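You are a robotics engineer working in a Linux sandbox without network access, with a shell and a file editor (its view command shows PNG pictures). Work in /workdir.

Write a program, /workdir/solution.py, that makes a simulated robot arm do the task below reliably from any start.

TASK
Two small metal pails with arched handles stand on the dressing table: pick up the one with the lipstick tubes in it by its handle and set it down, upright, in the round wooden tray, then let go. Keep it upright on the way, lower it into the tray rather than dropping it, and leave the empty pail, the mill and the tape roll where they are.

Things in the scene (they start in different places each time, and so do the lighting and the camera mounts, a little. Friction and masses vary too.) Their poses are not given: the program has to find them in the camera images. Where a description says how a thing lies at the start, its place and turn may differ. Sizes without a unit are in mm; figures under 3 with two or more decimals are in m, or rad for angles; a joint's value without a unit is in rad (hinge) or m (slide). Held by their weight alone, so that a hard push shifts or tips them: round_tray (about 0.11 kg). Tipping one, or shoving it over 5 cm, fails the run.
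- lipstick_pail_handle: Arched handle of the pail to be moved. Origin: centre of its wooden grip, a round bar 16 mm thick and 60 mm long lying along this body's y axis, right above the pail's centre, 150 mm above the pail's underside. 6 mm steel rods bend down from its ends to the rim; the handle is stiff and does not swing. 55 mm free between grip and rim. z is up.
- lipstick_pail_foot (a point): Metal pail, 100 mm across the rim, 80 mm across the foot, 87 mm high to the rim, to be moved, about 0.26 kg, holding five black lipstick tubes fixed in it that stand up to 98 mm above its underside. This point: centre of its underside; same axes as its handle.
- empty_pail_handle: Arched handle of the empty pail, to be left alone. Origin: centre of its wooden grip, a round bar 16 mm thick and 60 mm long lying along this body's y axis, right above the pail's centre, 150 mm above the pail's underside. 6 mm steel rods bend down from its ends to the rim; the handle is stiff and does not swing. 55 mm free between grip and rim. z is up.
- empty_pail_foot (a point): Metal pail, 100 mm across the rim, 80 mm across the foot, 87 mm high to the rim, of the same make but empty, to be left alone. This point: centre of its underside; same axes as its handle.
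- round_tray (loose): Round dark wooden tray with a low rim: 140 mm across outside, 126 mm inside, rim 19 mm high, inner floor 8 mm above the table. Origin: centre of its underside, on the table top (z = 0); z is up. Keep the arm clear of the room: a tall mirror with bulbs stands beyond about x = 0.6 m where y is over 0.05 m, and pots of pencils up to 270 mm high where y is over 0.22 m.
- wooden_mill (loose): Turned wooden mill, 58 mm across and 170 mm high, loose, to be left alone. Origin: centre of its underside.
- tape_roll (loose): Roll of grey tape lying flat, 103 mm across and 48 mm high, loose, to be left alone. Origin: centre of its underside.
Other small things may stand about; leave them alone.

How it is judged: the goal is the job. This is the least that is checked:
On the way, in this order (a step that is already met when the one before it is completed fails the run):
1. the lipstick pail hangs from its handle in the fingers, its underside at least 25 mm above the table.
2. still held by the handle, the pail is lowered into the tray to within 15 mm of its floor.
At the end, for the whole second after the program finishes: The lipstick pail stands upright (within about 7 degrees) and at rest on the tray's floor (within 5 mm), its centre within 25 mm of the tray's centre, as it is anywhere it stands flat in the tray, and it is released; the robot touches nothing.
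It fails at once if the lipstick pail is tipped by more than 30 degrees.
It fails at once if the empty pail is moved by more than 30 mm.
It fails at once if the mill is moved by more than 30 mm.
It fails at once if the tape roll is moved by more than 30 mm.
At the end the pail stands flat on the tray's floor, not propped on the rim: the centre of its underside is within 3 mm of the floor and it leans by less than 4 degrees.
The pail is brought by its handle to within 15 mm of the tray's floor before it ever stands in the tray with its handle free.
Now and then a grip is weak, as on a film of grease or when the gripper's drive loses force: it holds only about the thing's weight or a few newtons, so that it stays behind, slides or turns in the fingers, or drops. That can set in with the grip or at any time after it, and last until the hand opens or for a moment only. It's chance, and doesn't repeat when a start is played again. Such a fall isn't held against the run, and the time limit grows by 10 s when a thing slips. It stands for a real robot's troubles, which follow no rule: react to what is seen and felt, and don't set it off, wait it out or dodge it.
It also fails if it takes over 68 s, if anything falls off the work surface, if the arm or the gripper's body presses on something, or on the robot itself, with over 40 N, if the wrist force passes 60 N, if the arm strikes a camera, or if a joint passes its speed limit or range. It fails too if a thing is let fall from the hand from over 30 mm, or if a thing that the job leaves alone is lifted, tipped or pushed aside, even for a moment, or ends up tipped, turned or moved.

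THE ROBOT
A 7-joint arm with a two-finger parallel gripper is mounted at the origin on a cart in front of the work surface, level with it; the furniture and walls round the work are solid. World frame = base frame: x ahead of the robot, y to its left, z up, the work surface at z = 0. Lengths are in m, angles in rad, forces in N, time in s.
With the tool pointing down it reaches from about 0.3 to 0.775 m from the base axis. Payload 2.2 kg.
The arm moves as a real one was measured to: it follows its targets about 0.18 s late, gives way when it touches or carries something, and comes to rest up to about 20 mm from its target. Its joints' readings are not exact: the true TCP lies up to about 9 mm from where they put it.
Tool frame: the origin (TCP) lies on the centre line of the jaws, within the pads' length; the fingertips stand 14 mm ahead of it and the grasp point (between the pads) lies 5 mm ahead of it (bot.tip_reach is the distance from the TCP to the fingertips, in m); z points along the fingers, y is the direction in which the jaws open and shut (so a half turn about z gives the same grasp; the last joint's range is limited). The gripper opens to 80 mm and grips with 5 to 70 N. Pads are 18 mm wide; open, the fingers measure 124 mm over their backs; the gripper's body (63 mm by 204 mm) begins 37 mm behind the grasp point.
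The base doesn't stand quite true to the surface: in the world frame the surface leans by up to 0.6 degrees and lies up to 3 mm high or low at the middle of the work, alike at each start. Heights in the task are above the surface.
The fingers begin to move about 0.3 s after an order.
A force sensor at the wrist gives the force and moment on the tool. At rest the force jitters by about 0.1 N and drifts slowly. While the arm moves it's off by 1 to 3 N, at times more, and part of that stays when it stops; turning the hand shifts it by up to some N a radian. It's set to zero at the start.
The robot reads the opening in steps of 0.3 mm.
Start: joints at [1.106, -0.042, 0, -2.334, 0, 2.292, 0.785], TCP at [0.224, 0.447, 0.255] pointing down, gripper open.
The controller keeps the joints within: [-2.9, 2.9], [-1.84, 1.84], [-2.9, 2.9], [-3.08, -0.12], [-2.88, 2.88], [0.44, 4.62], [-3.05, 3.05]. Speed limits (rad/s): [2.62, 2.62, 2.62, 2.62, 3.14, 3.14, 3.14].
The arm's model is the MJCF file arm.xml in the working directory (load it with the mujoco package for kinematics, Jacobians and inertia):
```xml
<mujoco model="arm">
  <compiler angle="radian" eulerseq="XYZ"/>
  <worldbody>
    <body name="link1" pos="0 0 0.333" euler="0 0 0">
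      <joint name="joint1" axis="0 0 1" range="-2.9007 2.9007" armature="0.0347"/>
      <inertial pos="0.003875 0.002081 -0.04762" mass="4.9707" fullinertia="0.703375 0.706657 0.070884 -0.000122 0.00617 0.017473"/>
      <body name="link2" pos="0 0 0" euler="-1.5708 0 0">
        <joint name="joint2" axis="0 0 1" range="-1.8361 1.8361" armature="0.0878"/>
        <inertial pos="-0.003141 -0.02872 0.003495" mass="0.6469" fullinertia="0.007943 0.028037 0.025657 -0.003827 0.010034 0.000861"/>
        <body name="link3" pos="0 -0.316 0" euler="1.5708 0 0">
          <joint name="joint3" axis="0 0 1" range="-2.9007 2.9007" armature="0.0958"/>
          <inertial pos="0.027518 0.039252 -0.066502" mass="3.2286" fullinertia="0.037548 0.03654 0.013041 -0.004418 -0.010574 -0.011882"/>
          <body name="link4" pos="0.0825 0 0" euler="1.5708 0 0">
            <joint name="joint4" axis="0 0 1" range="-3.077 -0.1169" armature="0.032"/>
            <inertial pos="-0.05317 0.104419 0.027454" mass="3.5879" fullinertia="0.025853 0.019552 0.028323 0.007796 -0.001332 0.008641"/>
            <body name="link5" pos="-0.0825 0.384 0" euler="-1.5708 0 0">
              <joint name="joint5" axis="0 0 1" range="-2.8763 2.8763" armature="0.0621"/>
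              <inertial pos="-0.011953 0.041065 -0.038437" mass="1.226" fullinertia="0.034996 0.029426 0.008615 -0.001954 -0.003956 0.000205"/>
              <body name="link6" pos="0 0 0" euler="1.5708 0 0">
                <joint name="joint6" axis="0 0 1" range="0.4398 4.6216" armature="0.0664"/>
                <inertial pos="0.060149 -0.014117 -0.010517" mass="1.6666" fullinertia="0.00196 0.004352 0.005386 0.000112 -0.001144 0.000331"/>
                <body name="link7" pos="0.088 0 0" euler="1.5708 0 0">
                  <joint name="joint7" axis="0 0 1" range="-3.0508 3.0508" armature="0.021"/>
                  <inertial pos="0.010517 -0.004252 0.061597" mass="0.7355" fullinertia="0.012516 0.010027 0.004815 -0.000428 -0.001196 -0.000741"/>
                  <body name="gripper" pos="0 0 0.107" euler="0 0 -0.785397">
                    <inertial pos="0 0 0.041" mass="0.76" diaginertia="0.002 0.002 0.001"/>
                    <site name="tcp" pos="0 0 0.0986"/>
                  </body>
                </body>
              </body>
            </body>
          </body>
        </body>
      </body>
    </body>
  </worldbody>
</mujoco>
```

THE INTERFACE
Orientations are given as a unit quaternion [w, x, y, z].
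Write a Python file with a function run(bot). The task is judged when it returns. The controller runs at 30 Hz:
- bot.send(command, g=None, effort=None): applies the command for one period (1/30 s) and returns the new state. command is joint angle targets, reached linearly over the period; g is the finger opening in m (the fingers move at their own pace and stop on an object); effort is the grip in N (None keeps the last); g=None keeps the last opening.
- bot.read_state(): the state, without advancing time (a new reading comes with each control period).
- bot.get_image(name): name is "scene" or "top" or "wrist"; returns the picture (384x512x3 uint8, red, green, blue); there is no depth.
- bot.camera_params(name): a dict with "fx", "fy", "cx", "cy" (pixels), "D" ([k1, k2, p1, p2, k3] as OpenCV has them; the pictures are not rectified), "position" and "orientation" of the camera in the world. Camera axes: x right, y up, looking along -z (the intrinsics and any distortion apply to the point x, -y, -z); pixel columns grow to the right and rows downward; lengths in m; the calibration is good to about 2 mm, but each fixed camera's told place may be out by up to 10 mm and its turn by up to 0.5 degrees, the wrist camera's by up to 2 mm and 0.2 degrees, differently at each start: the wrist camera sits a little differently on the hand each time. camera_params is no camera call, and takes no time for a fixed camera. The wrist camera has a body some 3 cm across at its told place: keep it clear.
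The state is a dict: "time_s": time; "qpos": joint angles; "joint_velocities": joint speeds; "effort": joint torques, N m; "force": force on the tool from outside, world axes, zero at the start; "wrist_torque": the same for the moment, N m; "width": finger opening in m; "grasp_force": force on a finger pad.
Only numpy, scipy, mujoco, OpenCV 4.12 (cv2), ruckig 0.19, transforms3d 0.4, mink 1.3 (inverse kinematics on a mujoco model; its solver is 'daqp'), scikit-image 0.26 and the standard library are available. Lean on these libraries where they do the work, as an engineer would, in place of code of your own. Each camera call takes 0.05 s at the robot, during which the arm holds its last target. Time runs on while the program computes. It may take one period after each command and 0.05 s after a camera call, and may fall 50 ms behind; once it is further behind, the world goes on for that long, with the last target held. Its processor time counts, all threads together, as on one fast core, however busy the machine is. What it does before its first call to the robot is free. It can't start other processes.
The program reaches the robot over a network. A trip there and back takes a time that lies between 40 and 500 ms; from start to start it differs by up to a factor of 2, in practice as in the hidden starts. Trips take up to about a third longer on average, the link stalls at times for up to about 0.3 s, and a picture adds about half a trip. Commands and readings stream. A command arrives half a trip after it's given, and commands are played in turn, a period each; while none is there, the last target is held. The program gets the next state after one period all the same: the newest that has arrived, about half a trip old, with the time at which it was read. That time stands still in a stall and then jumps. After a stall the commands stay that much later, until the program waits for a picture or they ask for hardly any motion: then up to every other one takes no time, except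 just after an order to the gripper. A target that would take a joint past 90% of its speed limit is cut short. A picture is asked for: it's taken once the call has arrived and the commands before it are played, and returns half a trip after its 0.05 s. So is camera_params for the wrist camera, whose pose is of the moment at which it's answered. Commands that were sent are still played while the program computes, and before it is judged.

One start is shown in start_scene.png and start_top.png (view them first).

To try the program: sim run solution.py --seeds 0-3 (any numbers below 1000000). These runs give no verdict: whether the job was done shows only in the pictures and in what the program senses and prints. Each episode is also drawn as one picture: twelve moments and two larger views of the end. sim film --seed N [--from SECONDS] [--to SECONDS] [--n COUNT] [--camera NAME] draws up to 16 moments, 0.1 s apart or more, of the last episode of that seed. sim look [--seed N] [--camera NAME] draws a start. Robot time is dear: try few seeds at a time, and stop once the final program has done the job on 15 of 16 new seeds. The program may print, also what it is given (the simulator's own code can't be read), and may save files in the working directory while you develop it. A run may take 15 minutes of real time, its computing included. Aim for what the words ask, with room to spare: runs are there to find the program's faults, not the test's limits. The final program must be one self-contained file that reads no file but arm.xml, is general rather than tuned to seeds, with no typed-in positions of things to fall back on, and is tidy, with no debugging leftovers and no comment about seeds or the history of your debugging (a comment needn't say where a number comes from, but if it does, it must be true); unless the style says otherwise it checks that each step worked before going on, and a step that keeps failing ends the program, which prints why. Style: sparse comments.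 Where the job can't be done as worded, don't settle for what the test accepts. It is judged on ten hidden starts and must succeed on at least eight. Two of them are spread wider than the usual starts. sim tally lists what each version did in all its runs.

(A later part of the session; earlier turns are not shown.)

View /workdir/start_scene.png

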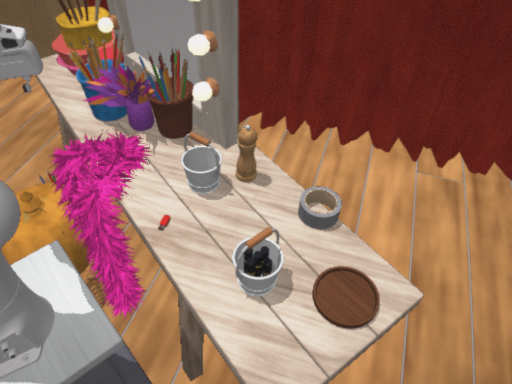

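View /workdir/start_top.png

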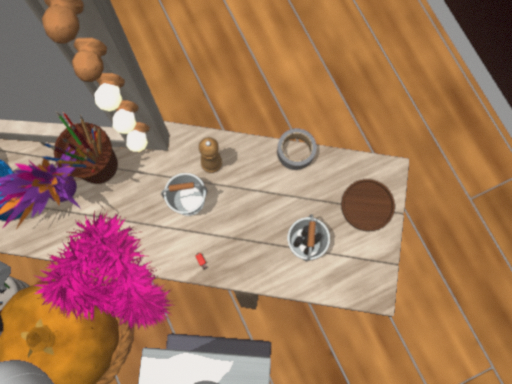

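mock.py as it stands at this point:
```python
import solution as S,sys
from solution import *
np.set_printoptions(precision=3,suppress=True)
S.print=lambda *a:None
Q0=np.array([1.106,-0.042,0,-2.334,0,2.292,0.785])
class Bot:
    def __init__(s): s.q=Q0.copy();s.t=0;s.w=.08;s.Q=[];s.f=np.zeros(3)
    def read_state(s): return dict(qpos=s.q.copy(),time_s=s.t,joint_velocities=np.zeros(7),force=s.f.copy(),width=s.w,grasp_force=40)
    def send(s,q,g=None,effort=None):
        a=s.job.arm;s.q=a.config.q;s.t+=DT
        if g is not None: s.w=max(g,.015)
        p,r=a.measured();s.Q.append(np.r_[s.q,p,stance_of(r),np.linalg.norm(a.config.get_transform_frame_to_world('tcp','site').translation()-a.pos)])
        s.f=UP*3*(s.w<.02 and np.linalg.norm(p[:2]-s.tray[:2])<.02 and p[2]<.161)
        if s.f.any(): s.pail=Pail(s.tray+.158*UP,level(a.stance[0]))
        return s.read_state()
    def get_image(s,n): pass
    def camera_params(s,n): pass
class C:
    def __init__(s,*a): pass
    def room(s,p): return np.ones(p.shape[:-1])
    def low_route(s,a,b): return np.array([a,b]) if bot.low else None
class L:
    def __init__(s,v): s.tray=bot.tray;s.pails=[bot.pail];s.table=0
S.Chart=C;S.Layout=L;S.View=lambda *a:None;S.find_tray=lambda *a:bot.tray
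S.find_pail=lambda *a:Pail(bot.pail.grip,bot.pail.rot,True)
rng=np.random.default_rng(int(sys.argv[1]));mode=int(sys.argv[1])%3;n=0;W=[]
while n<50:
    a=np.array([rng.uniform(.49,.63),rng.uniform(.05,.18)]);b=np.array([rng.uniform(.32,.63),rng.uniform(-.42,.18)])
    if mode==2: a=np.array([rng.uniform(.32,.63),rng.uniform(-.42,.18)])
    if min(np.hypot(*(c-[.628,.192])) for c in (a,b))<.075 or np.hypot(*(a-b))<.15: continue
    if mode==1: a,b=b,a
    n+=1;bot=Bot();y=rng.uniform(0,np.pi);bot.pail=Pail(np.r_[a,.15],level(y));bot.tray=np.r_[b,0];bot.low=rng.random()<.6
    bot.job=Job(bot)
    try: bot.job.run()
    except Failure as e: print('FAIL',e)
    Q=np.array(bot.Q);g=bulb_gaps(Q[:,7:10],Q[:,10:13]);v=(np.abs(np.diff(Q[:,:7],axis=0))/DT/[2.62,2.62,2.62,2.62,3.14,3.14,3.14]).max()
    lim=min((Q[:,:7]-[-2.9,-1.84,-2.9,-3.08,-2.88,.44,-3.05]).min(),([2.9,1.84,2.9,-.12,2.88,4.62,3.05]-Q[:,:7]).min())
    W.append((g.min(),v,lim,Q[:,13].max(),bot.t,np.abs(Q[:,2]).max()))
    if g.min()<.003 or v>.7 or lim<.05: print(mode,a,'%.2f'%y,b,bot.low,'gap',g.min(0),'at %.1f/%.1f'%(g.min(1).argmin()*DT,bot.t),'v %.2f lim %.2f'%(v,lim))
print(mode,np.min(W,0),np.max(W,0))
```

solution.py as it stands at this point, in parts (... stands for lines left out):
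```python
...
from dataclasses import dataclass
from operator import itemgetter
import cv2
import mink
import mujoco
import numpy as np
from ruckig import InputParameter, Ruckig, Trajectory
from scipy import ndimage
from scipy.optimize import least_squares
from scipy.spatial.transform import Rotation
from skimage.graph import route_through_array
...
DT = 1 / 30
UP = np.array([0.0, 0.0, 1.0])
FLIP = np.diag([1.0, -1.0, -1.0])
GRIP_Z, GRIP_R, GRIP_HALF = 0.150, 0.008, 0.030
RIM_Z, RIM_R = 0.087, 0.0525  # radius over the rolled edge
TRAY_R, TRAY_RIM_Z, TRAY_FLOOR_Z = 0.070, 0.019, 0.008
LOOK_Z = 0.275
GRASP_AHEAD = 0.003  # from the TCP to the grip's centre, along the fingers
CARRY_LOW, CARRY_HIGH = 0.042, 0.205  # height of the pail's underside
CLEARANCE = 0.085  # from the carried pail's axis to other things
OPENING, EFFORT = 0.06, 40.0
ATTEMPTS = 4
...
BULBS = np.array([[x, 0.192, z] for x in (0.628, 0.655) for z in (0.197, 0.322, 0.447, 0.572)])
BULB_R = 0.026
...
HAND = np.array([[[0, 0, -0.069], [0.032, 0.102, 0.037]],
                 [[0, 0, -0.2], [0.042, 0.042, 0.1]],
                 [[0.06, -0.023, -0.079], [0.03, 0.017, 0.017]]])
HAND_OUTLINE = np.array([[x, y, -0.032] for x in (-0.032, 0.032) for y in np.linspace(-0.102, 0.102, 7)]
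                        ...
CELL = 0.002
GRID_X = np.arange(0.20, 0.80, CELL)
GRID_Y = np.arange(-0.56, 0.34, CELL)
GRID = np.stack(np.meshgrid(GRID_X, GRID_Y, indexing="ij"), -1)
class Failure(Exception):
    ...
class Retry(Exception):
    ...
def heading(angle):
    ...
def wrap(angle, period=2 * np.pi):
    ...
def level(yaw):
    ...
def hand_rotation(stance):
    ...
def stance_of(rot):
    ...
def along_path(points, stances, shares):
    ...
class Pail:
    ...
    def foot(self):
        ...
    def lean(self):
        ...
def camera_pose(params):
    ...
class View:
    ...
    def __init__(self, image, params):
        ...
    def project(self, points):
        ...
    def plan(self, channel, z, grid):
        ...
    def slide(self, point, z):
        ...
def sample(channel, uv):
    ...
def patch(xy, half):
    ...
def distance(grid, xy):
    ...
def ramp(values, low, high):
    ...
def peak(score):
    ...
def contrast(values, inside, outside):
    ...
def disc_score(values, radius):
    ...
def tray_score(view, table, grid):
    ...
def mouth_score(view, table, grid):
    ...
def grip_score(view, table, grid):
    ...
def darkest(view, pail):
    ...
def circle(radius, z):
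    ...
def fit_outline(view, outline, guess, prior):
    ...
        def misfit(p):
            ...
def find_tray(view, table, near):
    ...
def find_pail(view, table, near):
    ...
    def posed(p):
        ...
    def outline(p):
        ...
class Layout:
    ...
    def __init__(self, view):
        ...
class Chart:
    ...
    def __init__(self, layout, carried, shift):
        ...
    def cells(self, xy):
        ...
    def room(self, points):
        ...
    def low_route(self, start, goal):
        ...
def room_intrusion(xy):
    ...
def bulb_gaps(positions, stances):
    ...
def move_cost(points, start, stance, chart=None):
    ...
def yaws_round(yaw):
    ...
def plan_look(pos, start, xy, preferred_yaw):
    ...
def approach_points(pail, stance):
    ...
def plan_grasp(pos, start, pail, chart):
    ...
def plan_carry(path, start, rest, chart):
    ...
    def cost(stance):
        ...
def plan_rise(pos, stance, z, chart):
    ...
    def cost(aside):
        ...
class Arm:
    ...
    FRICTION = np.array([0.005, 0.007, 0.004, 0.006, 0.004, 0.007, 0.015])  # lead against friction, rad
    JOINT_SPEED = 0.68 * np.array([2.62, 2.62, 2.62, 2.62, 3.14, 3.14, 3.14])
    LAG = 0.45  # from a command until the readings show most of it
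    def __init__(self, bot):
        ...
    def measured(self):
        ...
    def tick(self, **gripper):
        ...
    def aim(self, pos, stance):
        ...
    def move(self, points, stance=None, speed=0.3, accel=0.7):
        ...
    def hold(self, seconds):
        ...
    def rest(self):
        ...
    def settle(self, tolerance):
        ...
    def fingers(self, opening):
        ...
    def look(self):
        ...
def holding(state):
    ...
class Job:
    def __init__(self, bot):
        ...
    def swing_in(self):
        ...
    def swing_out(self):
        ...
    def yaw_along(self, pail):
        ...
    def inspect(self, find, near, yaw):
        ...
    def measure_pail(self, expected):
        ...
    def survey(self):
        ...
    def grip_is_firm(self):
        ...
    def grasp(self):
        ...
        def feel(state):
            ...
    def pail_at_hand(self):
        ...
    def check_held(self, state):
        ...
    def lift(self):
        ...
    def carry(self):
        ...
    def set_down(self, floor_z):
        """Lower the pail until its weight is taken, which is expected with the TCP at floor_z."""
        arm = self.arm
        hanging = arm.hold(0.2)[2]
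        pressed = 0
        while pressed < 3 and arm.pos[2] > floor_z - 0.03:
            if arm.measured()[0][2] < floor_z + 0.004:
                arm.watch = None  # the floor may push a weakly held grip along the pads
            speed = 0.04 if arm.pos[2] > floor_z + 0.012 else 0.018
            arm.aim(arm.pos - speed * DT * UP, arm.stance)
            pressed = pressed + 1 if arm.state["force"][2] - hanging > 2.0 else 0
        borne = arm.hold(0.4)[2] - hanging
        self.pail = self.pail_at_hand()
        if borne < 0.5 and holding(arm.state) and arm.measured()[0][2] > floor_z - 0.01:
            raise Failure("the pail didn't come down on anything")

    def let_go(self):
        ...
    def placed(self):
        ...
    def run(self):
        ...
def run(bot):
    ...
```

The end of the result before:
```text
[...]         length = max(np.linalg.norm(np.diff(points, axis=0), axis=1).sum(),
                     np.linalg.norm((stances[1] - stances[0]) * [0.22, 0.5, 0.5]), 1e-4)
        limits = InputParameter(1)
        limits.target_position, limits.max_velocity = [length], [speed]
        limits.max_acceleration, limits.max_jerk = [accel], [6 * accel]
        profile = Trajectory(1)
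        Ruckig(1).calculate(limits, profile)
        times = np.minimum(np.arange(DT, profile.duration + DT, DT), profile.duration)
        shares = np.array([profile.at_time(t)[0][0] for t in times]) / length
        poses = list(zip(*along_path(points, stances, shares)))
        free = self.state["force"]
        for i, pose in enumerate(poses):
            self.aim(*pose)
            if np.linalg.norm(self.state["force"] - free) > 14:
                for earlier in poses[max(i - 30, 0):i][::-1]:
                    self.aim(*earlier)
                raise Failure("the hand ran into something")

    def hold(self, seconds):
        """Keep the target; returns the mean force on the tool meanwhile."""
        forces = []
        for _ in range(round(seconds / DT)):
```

```bash
cd /workdir; python - <<'E'
exec(open('ed.py').read())
rep('''            if arm.measured()[0][2] < floor_z + 0.004:
''','''            height = arm.measured()[0][2] - floor_z
            if height < -0.012:
                break
            if height < 0.004:
''')
save()
E
sim run solution.py --seeds 1001-1008
```

```text
seed 1001: ran (26.54 s, 0.3 s of it while the program computed)
  peaks (forces smoothed over 0.04 s; joint_speed as a share of its limit): {'wrist_N': 4.13, 'joint_speed': 0.49}
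  printed:
    the pail stands 6 mm from the tray's centre and leans 1.6 degrees
seed 1002: ran (30.82 s, 0.29 s of it while the program computed)
  peaks (forces smoothed over 0.04 s; joint_speed as a share of its limit): {'wrist_N': 4.61, 'joint_speed': 0.4}
  printed:
    the pail stands 6 mm from the tray's centre and leans 1.6 degrees
seed 1003: ran (26.9 s, 0.3 s of it while the program computed)
  peaks (forces smoothed over 0.04 s; joint_speed as a share of its limit): {'wrist_N': 4.03, 'joint_speed': 0.38}
  printed:
    the pail stands 3 mm from the tray's centre and leans 1.9 degrees
seed 1004: ran (38.03 s, 0.29 s of it while the program computed)
  peaks (forces smoothed over 0.04 s; joint_speed as a share of its limit): {'wrist_N': 6.74, 'joint_speed': 0.44}
  printed:
    16.6 s: the pail slipped out of the fingers
    the pail stands 7 mm from the tray's centre and leans 1.6 degrees
seed 1005: ran (29.64 s, 0.23 s of it while the program computed)
  peaks (forces smoothed over 0.04 s; joint_speed as a share of its limit): {'wrist_N': 3.42, 'joint_speed': 0.38}
  printed:
    the pail stands 8 mm from the tray's centre and leans 1.8 degrees
seed 1006: ran (26.22 s, 0.27 s of it while the program computed)
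  peaks (forces smoothed over 0.04 s; joint_speed as a share of its limit): {'wrist_N': 4.34, 'joint_speed': 0.38}
  printed:
    the pail stands 7 mm from the tray's centre and leans 1.9 degrees
seed 1007: ran (28.07 s, 0.29 s of it while the program computed)
  peaks (forces smoothed over 0.04 s; joint_speed as a share of its limit): {'wrist_N': 4.23, 'joint_speed': 0.6}
  printed:
    the pail stands 7 mm from the tray's centre and leans 1.2 degrees
seed 1008: ran (25.67 s, 0.28 s of it while the program computed)
  peaks (forces smoothed over 0.04 s; joint_speed as a share of its limit): {'wrist_N': 4.52, 'joint_speed': 0.38}
  printed:
    the pail stands 4 mm from the tray's centre and leans 1.9 degrees
seed 1001 drawn, picture: /workdir/pics/film_30_1001.png
seed 1002 drawn, picture: /workdir/pics/film_30_1002.png
seed 1003 drawn, picture: /workdir/pics/film_30_1003.png
seed 1004 drawn, picture: /workdir/pics/film_30_1004.png
seed 1005 drawn, picture: /workdir/pics/film_30_1005.png
seed 1006 drawn, picture: /workdir/pics/film_30_1006.png
seed 1007 drawn, picture: /workdir/pics/film_30_1007.png
seed 1008 drawn, picture: /workdir/pics/film_30_1008.png
8 run
```

```bash
cd /workdir; sim run solution.py --seeds 1009-1016 | grep -v drawn; python - <<'E'
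import cv2,glob,numpy as np
for k,R in enumerate((range(1001,1009),range(1009,1017))):
    o=[]
    for s in R:
        I=cv2.imread(glob.glob(f'pics/film_*_{s}.png')[0])
        a=cv2.resize(I[:225,:300],None,fx=1.4,fy=1.4);b=cv2.resize(I[450:675,900:],None,fx=1.4,fy=1.4);c=cv2.resize(I[675:,:600],(210,157));c=np.vstack([c,c*0,c[:1]])
        o.append(np.hstack([a,b,c]))
    cv2.imwrite(f'm{k}.png',np.vstack([np.hstack(o[i:i+2]) for i in range(0,8,2)]))
E
```

View /workdir/m0.png

View /workdir/m1.png

```text
seed 1009: ran (30.32 s, 0.29 s of it while the program computed)
  peaks (forces smoothed over 0.04 s; joint_speed as a share of its limit): {'wrist_N': 3.64, 'joint_speed': 0.38}
  printed:
    the pail stands 6 mm from the tray's centre and leans 1.9 degrees
seed 1010: ran (26.1 s, 0.28 s of it while the program computed)
  peaks (forces smoothed over 0.04 s; joint_speed as a share of its limit): {'wrist_N': 4.47, 'joint_speed': 0.48}
  printed:
    the pail stands 3 mm from the tray's centre and leans 1.6 degrees
seed 1011: ran (31.19 s, 0.28 s of it while the program computed)
  peaks (forces smoothed over 0.04 s; joint_speed as a share of its limit): {'wrist_N': 4.11, 'joint_speed': 0.51}
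  printed:
    the pail stands 8 mm from the tray's centre and leans 1.4 degrees
seed 1012: ran (26.36 s, 0.28 s of it while the program computed)
  peaks (forces smoothed over 0.04 s; joint_speed as a share of its limit): {'wrist_N': 3.54, 'joint_speed': 0.55}
  printed:
    the pail stands 4 mm from the tray's centre and leans 1.3 degrees
seed 1013: ran (32.39 s, 0.27 s of it while the program computed)
  peaks (forces smoothed over 0.04 s; joint_speed as a share of its limit): {'wrist_N': 4.27, 'joint_speed': 0.38}
  printed:
    the pail stands 6 mm from the tray's centre and leans 1.6 degrees
seed 1014: ran (30.57 s, 0.27 s of it while the program computed)
  peaks (forces smoothed over 0.04 s; joint_speed as a share of its limit): {'wrist_N': 4.66, 'joint_speed': 0.38}
  printed:
    the pail stands 6 mm from the tray's centre and leans 1.7 degrees
seed 1015: ran (27.82 s, 0.29 s of it while the program computed)
  peaks (forces smoothed over 0.04 s; joint_speed as a share of its limit): {'wrist_N': 4.85, 'joint_speed': 0.38}
  printed:
    the pail stands 2 mm from the tray's centre and leans 1.6 degrees
seed 1016: ran (28.02 s, 0.29 s of it while the program computed)
  peaks (forces smoothed over 0.04 s; joint_speed as a share of its limit): {'wrist_N': 3.71, 'joint_speed': 0.38}
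  printed:
    the pail stands 5 mm from the tray's centre and leans 1.8 degrees
8 run
```

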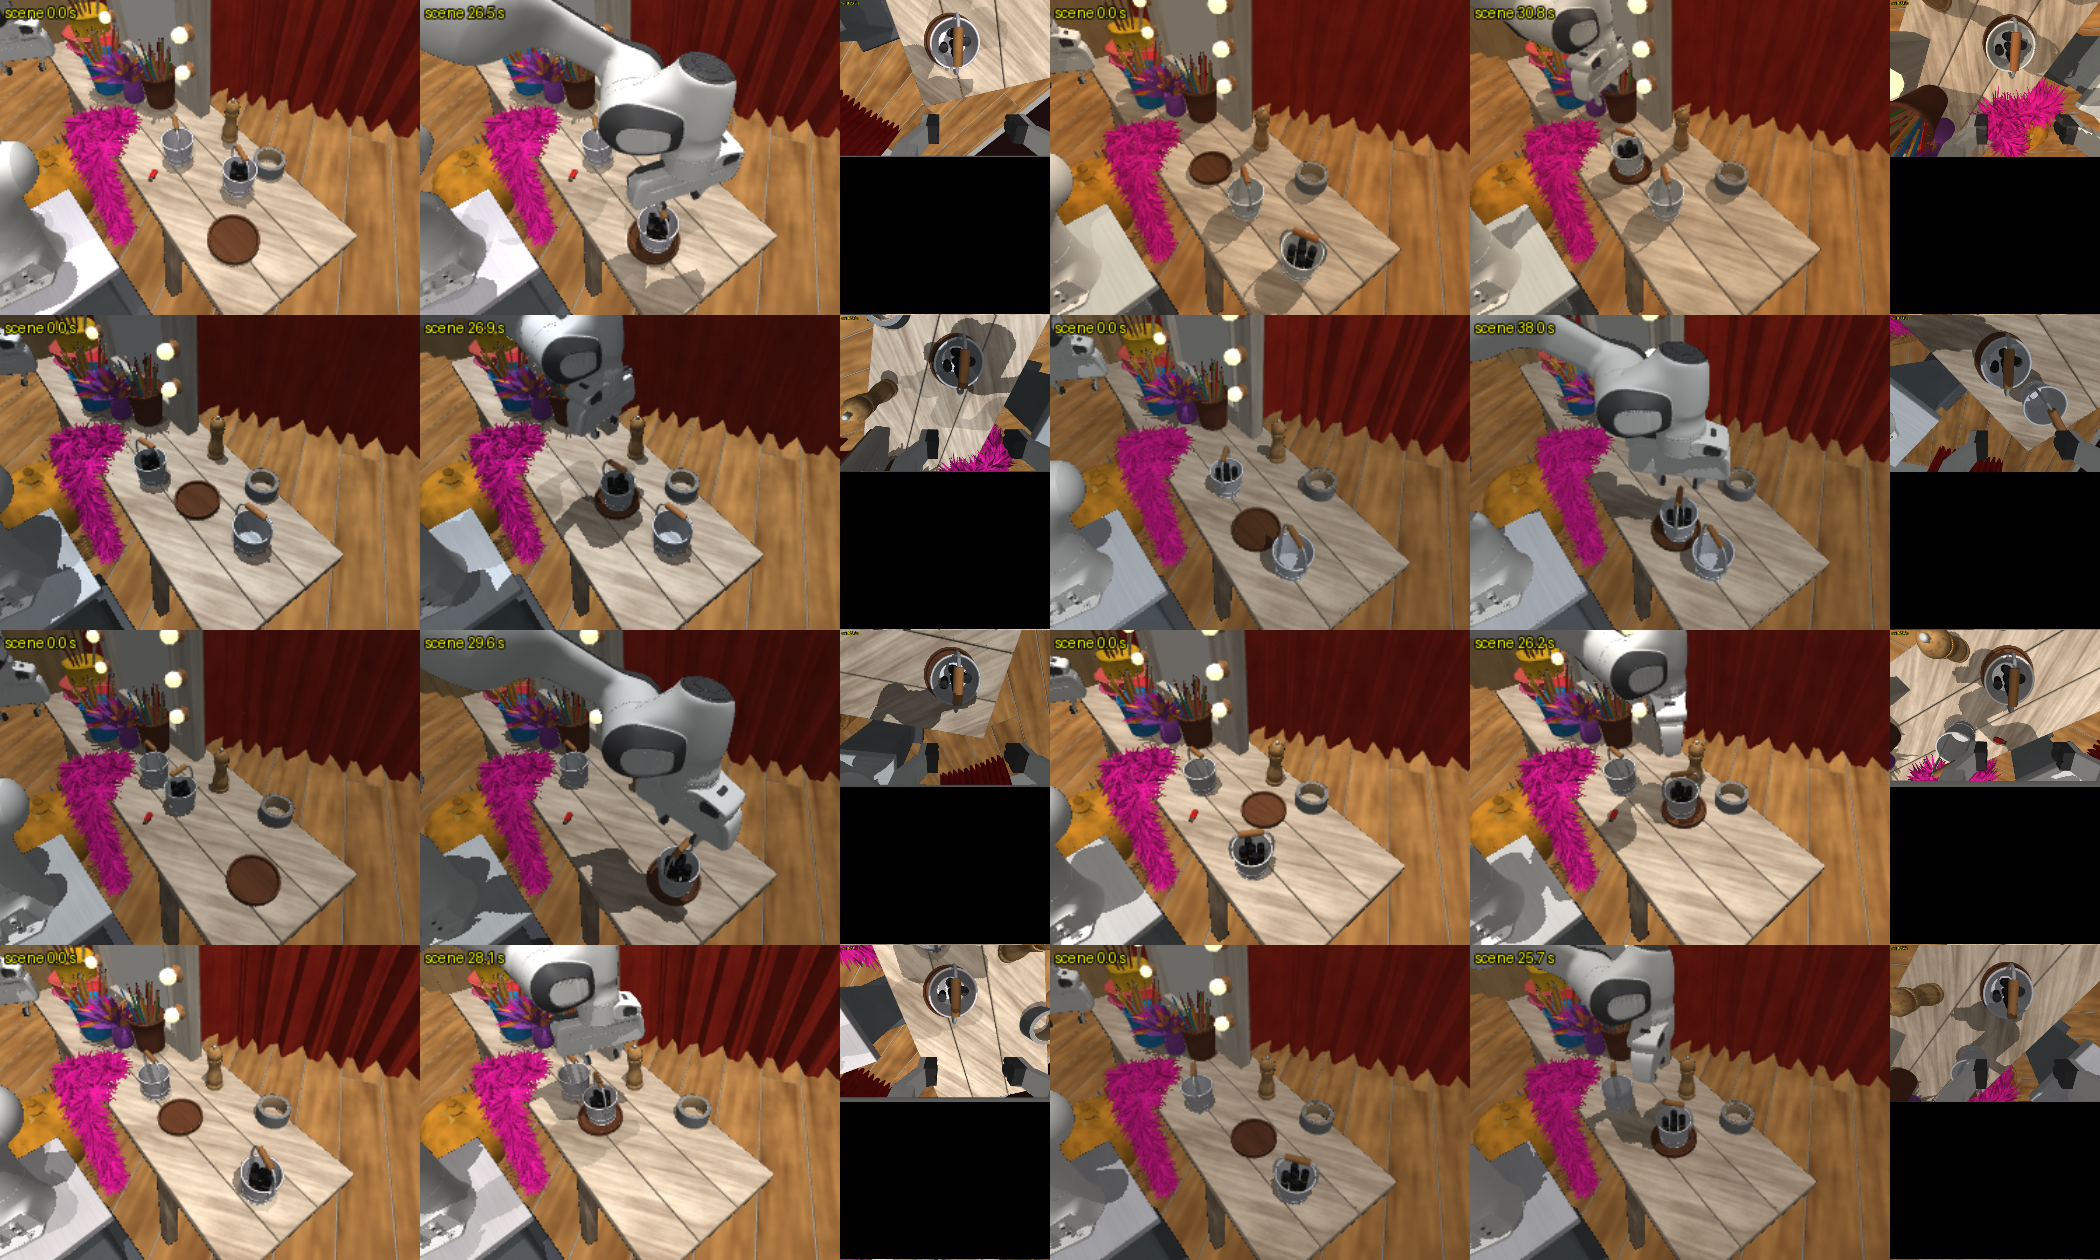

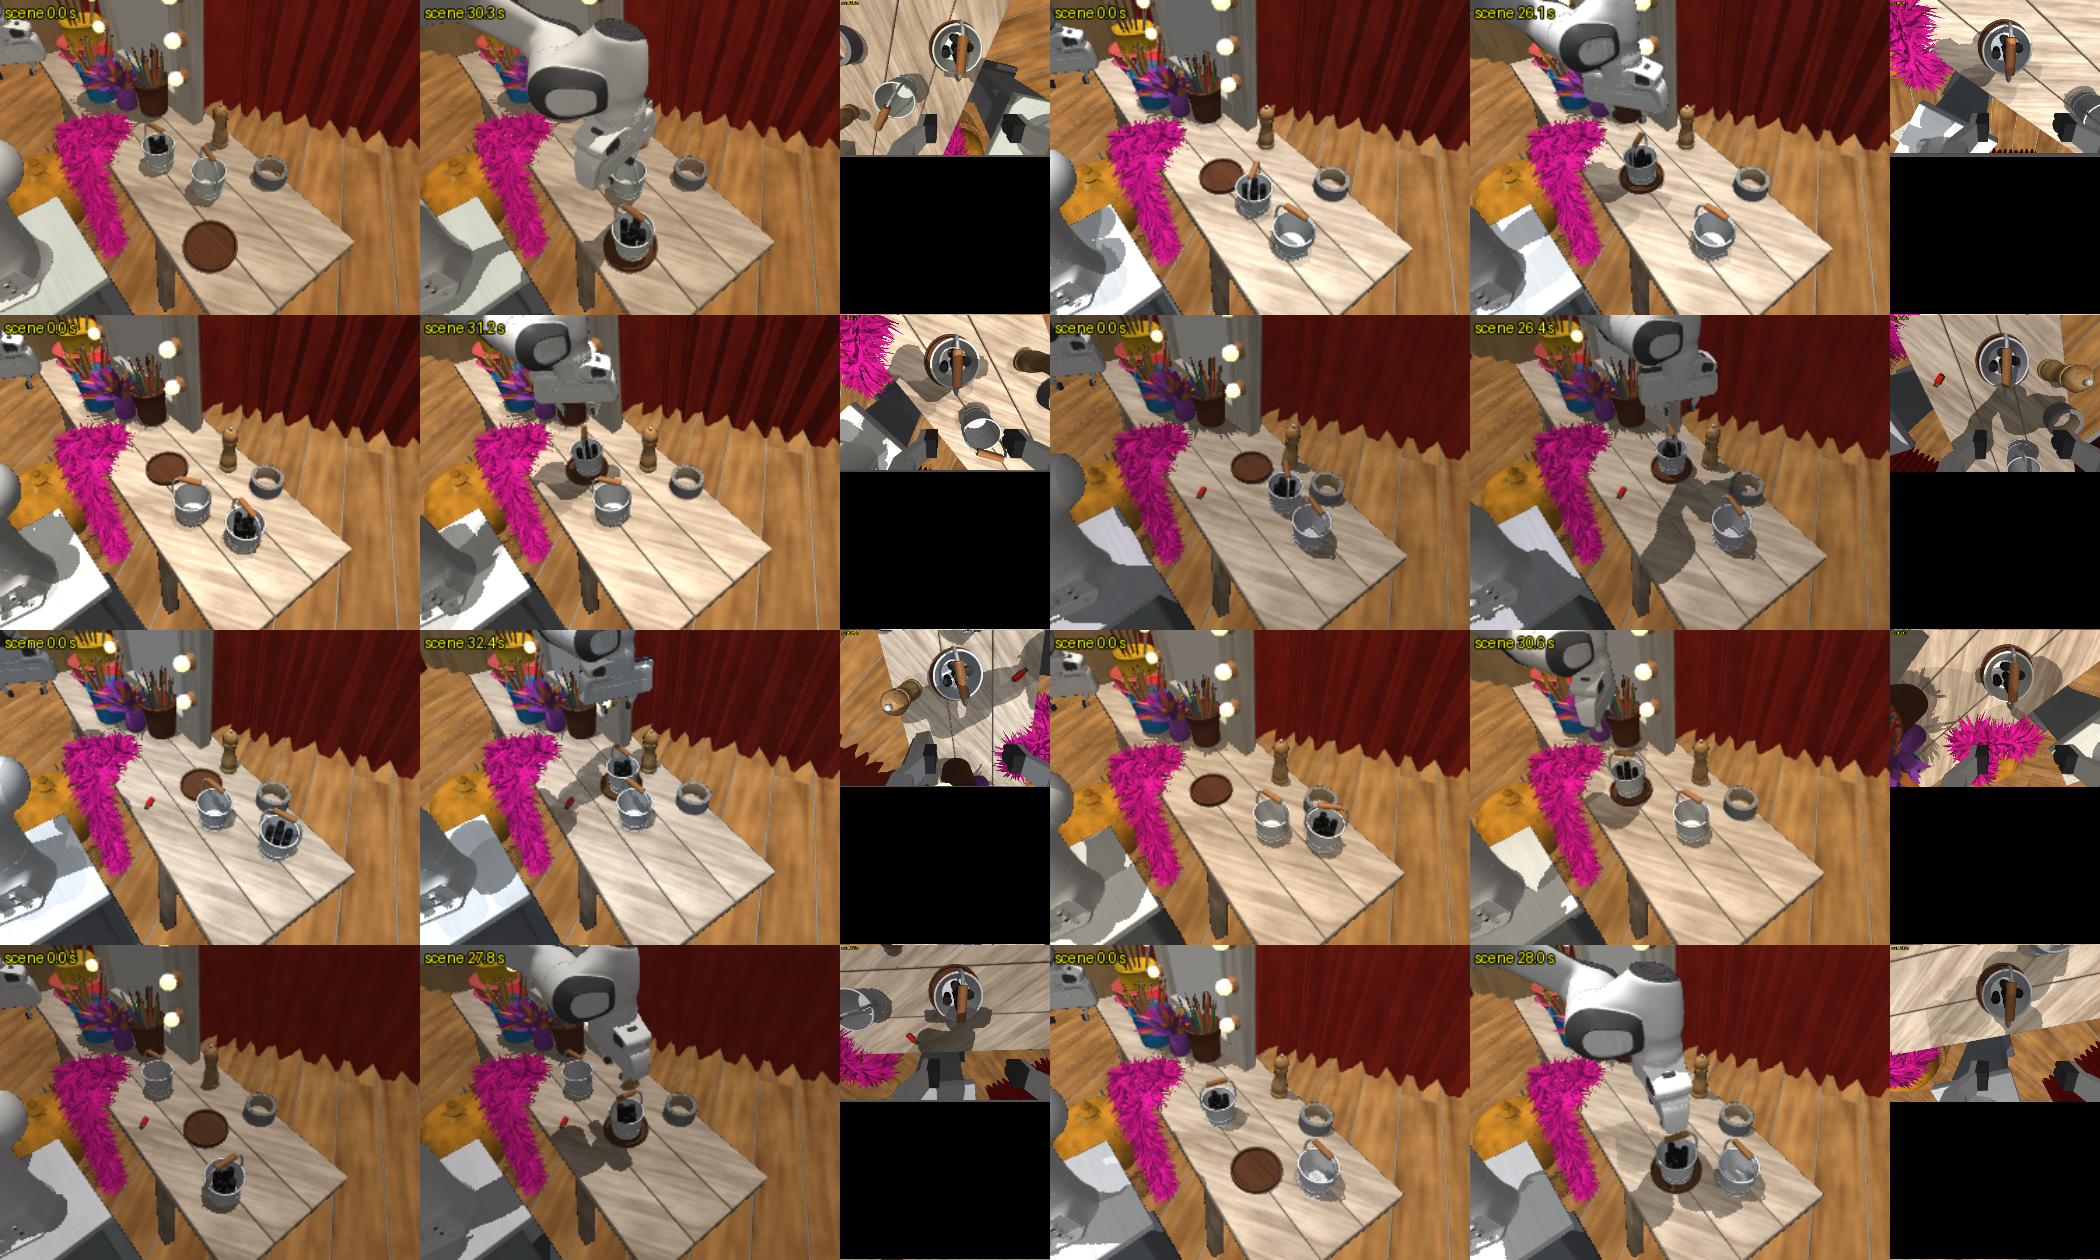

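```bash
cd /workdir; sim film --seed 1004 --from 15 --to 18 --n 8 --camera scene | tee f.txt; cp $(awk '{print $2}' f.txt) m.png
python - <<'E'
src=open('mock.py').read().replace("S.print=lambda *a:None","").replace("n<50","n<2")
src=src.replace("    bot.job=Job(bot)\n","""    bot.job=j=Job(bot);firm=iter([True,False]+[True]*20);j.grip_is_firm=lambda:next(firm)
    mp=j.measure_pail;cnt=iter(range(99));j.measure_pail=lambda e:None if next(cnt)==1 else mp(e)
""")
import sys;sys.argv=['',"2"];exec(src)
E
sim tally | tail -30; grep -n -i -e dbg -e seed solution.py; python -m pyflakes solution.py 2>/dev/null; mkdir -p dev; mv a.py p1.py p2.py probe.py dev.py dev_rim.py dbg_version.py ed.py mock* harness.txt f.txt m0.png m1.png m2.png tops data dev/; ls
```

View /workdir/m.png

```text
picture: /workdir/pics/part_2_1004.png
17.1 s: the grip weakened, so the pail was put back
the pail isn't where it left the hand; looking again from above
the pail stands 0 mm from the tray's centre and leans 0.0 degrees
16.8 s: the grip weakened, so the pail was put back
the pail isn't where it left the hand; looking again from above
the pail stands 0 mm from the tray's centre and leans 0.0 degrees
2 [ 0.089  0.386  0.515  0.    45.033  0.   ] [ 0.119  0.5    0.515  0.    46.167  0.   ]
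version 1, probe.py: 1 runs, on seeds 1; peak wrist force 0 N, highest fall 0 mm, largest shift of a thing to be left alone 1 mm
version 2, probe.py: 2 runs, on seeds 6,17; peak wrist force 2 N, highest fall 0 mm, largest shift of a thing to be left alone 1 mm
version 3, dev.py: 2 runs, on seeds 1-2; peak wrist force 6 N, highest fall 0 mm, largest shift of a thing to be left alone 1 mm
version 4, dev.py: 2 runs, on seeds 1-2; peak wrist force 4 N, highest fall 0 mm, largest shift of a thing to be left alone 1 mm
version 5, dev.py: 5 runs, on seeds 18,30,35,41,53; peak wrist force 16 N, highest fall 0 mm, largest shift of a thing to be left alone 2 mm
version 6, dev.py: 6 runs, on seeds 9-10,30,47,53,58; peak wrist force 42 N, highest fall 0 mm, largest shift of a thing to be left alone 1 mm
version 7, dev.py: 2 runs, on seeds 47,53; peak wrist force 4 N, highest fall 0 mm, largest shift of a thing to be left alone 1 mm
version 8, dev_rim.py: 2 runs, on seeds 4,11; peak wrist force 4 N, highest fall 0 mm, largest shift of a thing to be left alone 1 mm
version 9, solution.py as it stands: 16 runs, on seeds 1001-1016; peak wrist force 7 N, highest fall 0 mm, largest shift of a thing to be left alone 1 mm
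arm.xml
dev
m.png
pics
solution.py
start_scene.png
start_top.png
```

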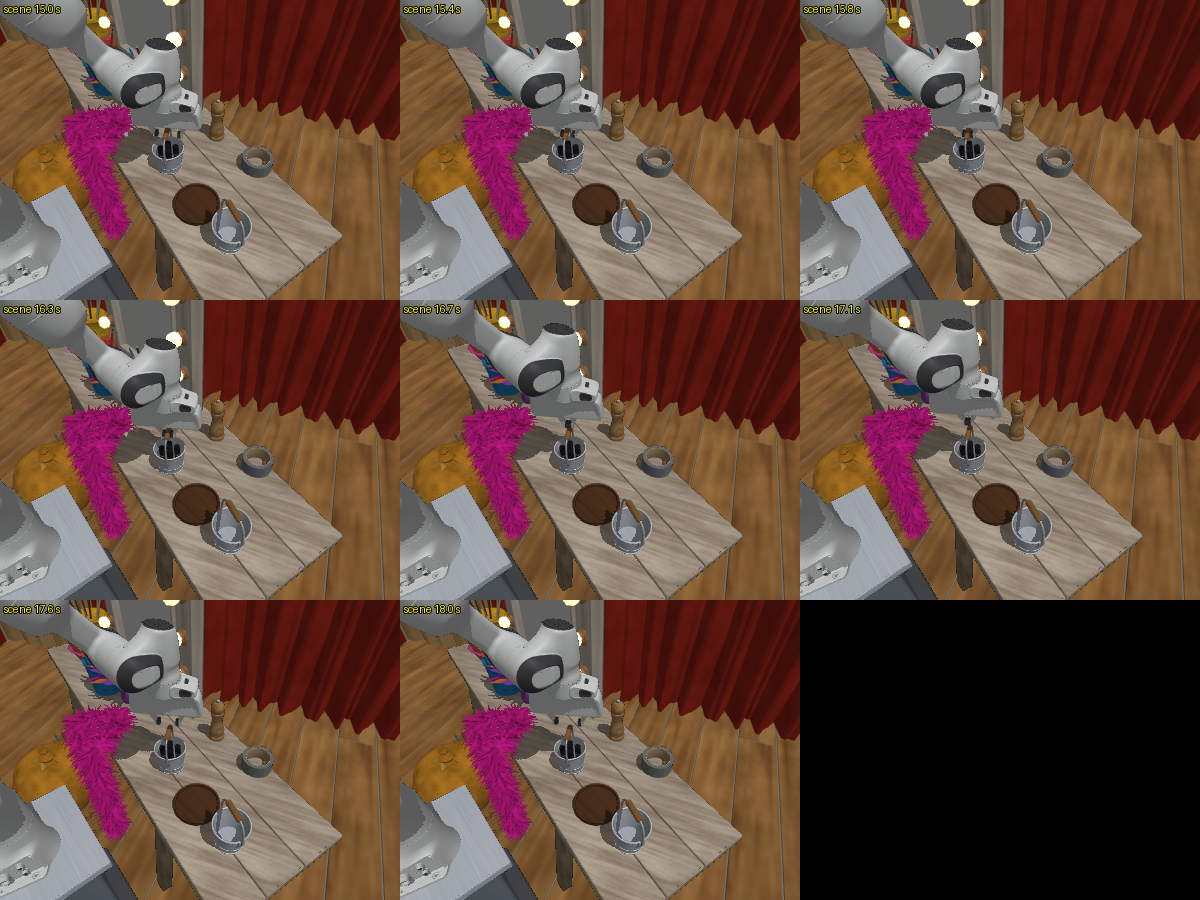

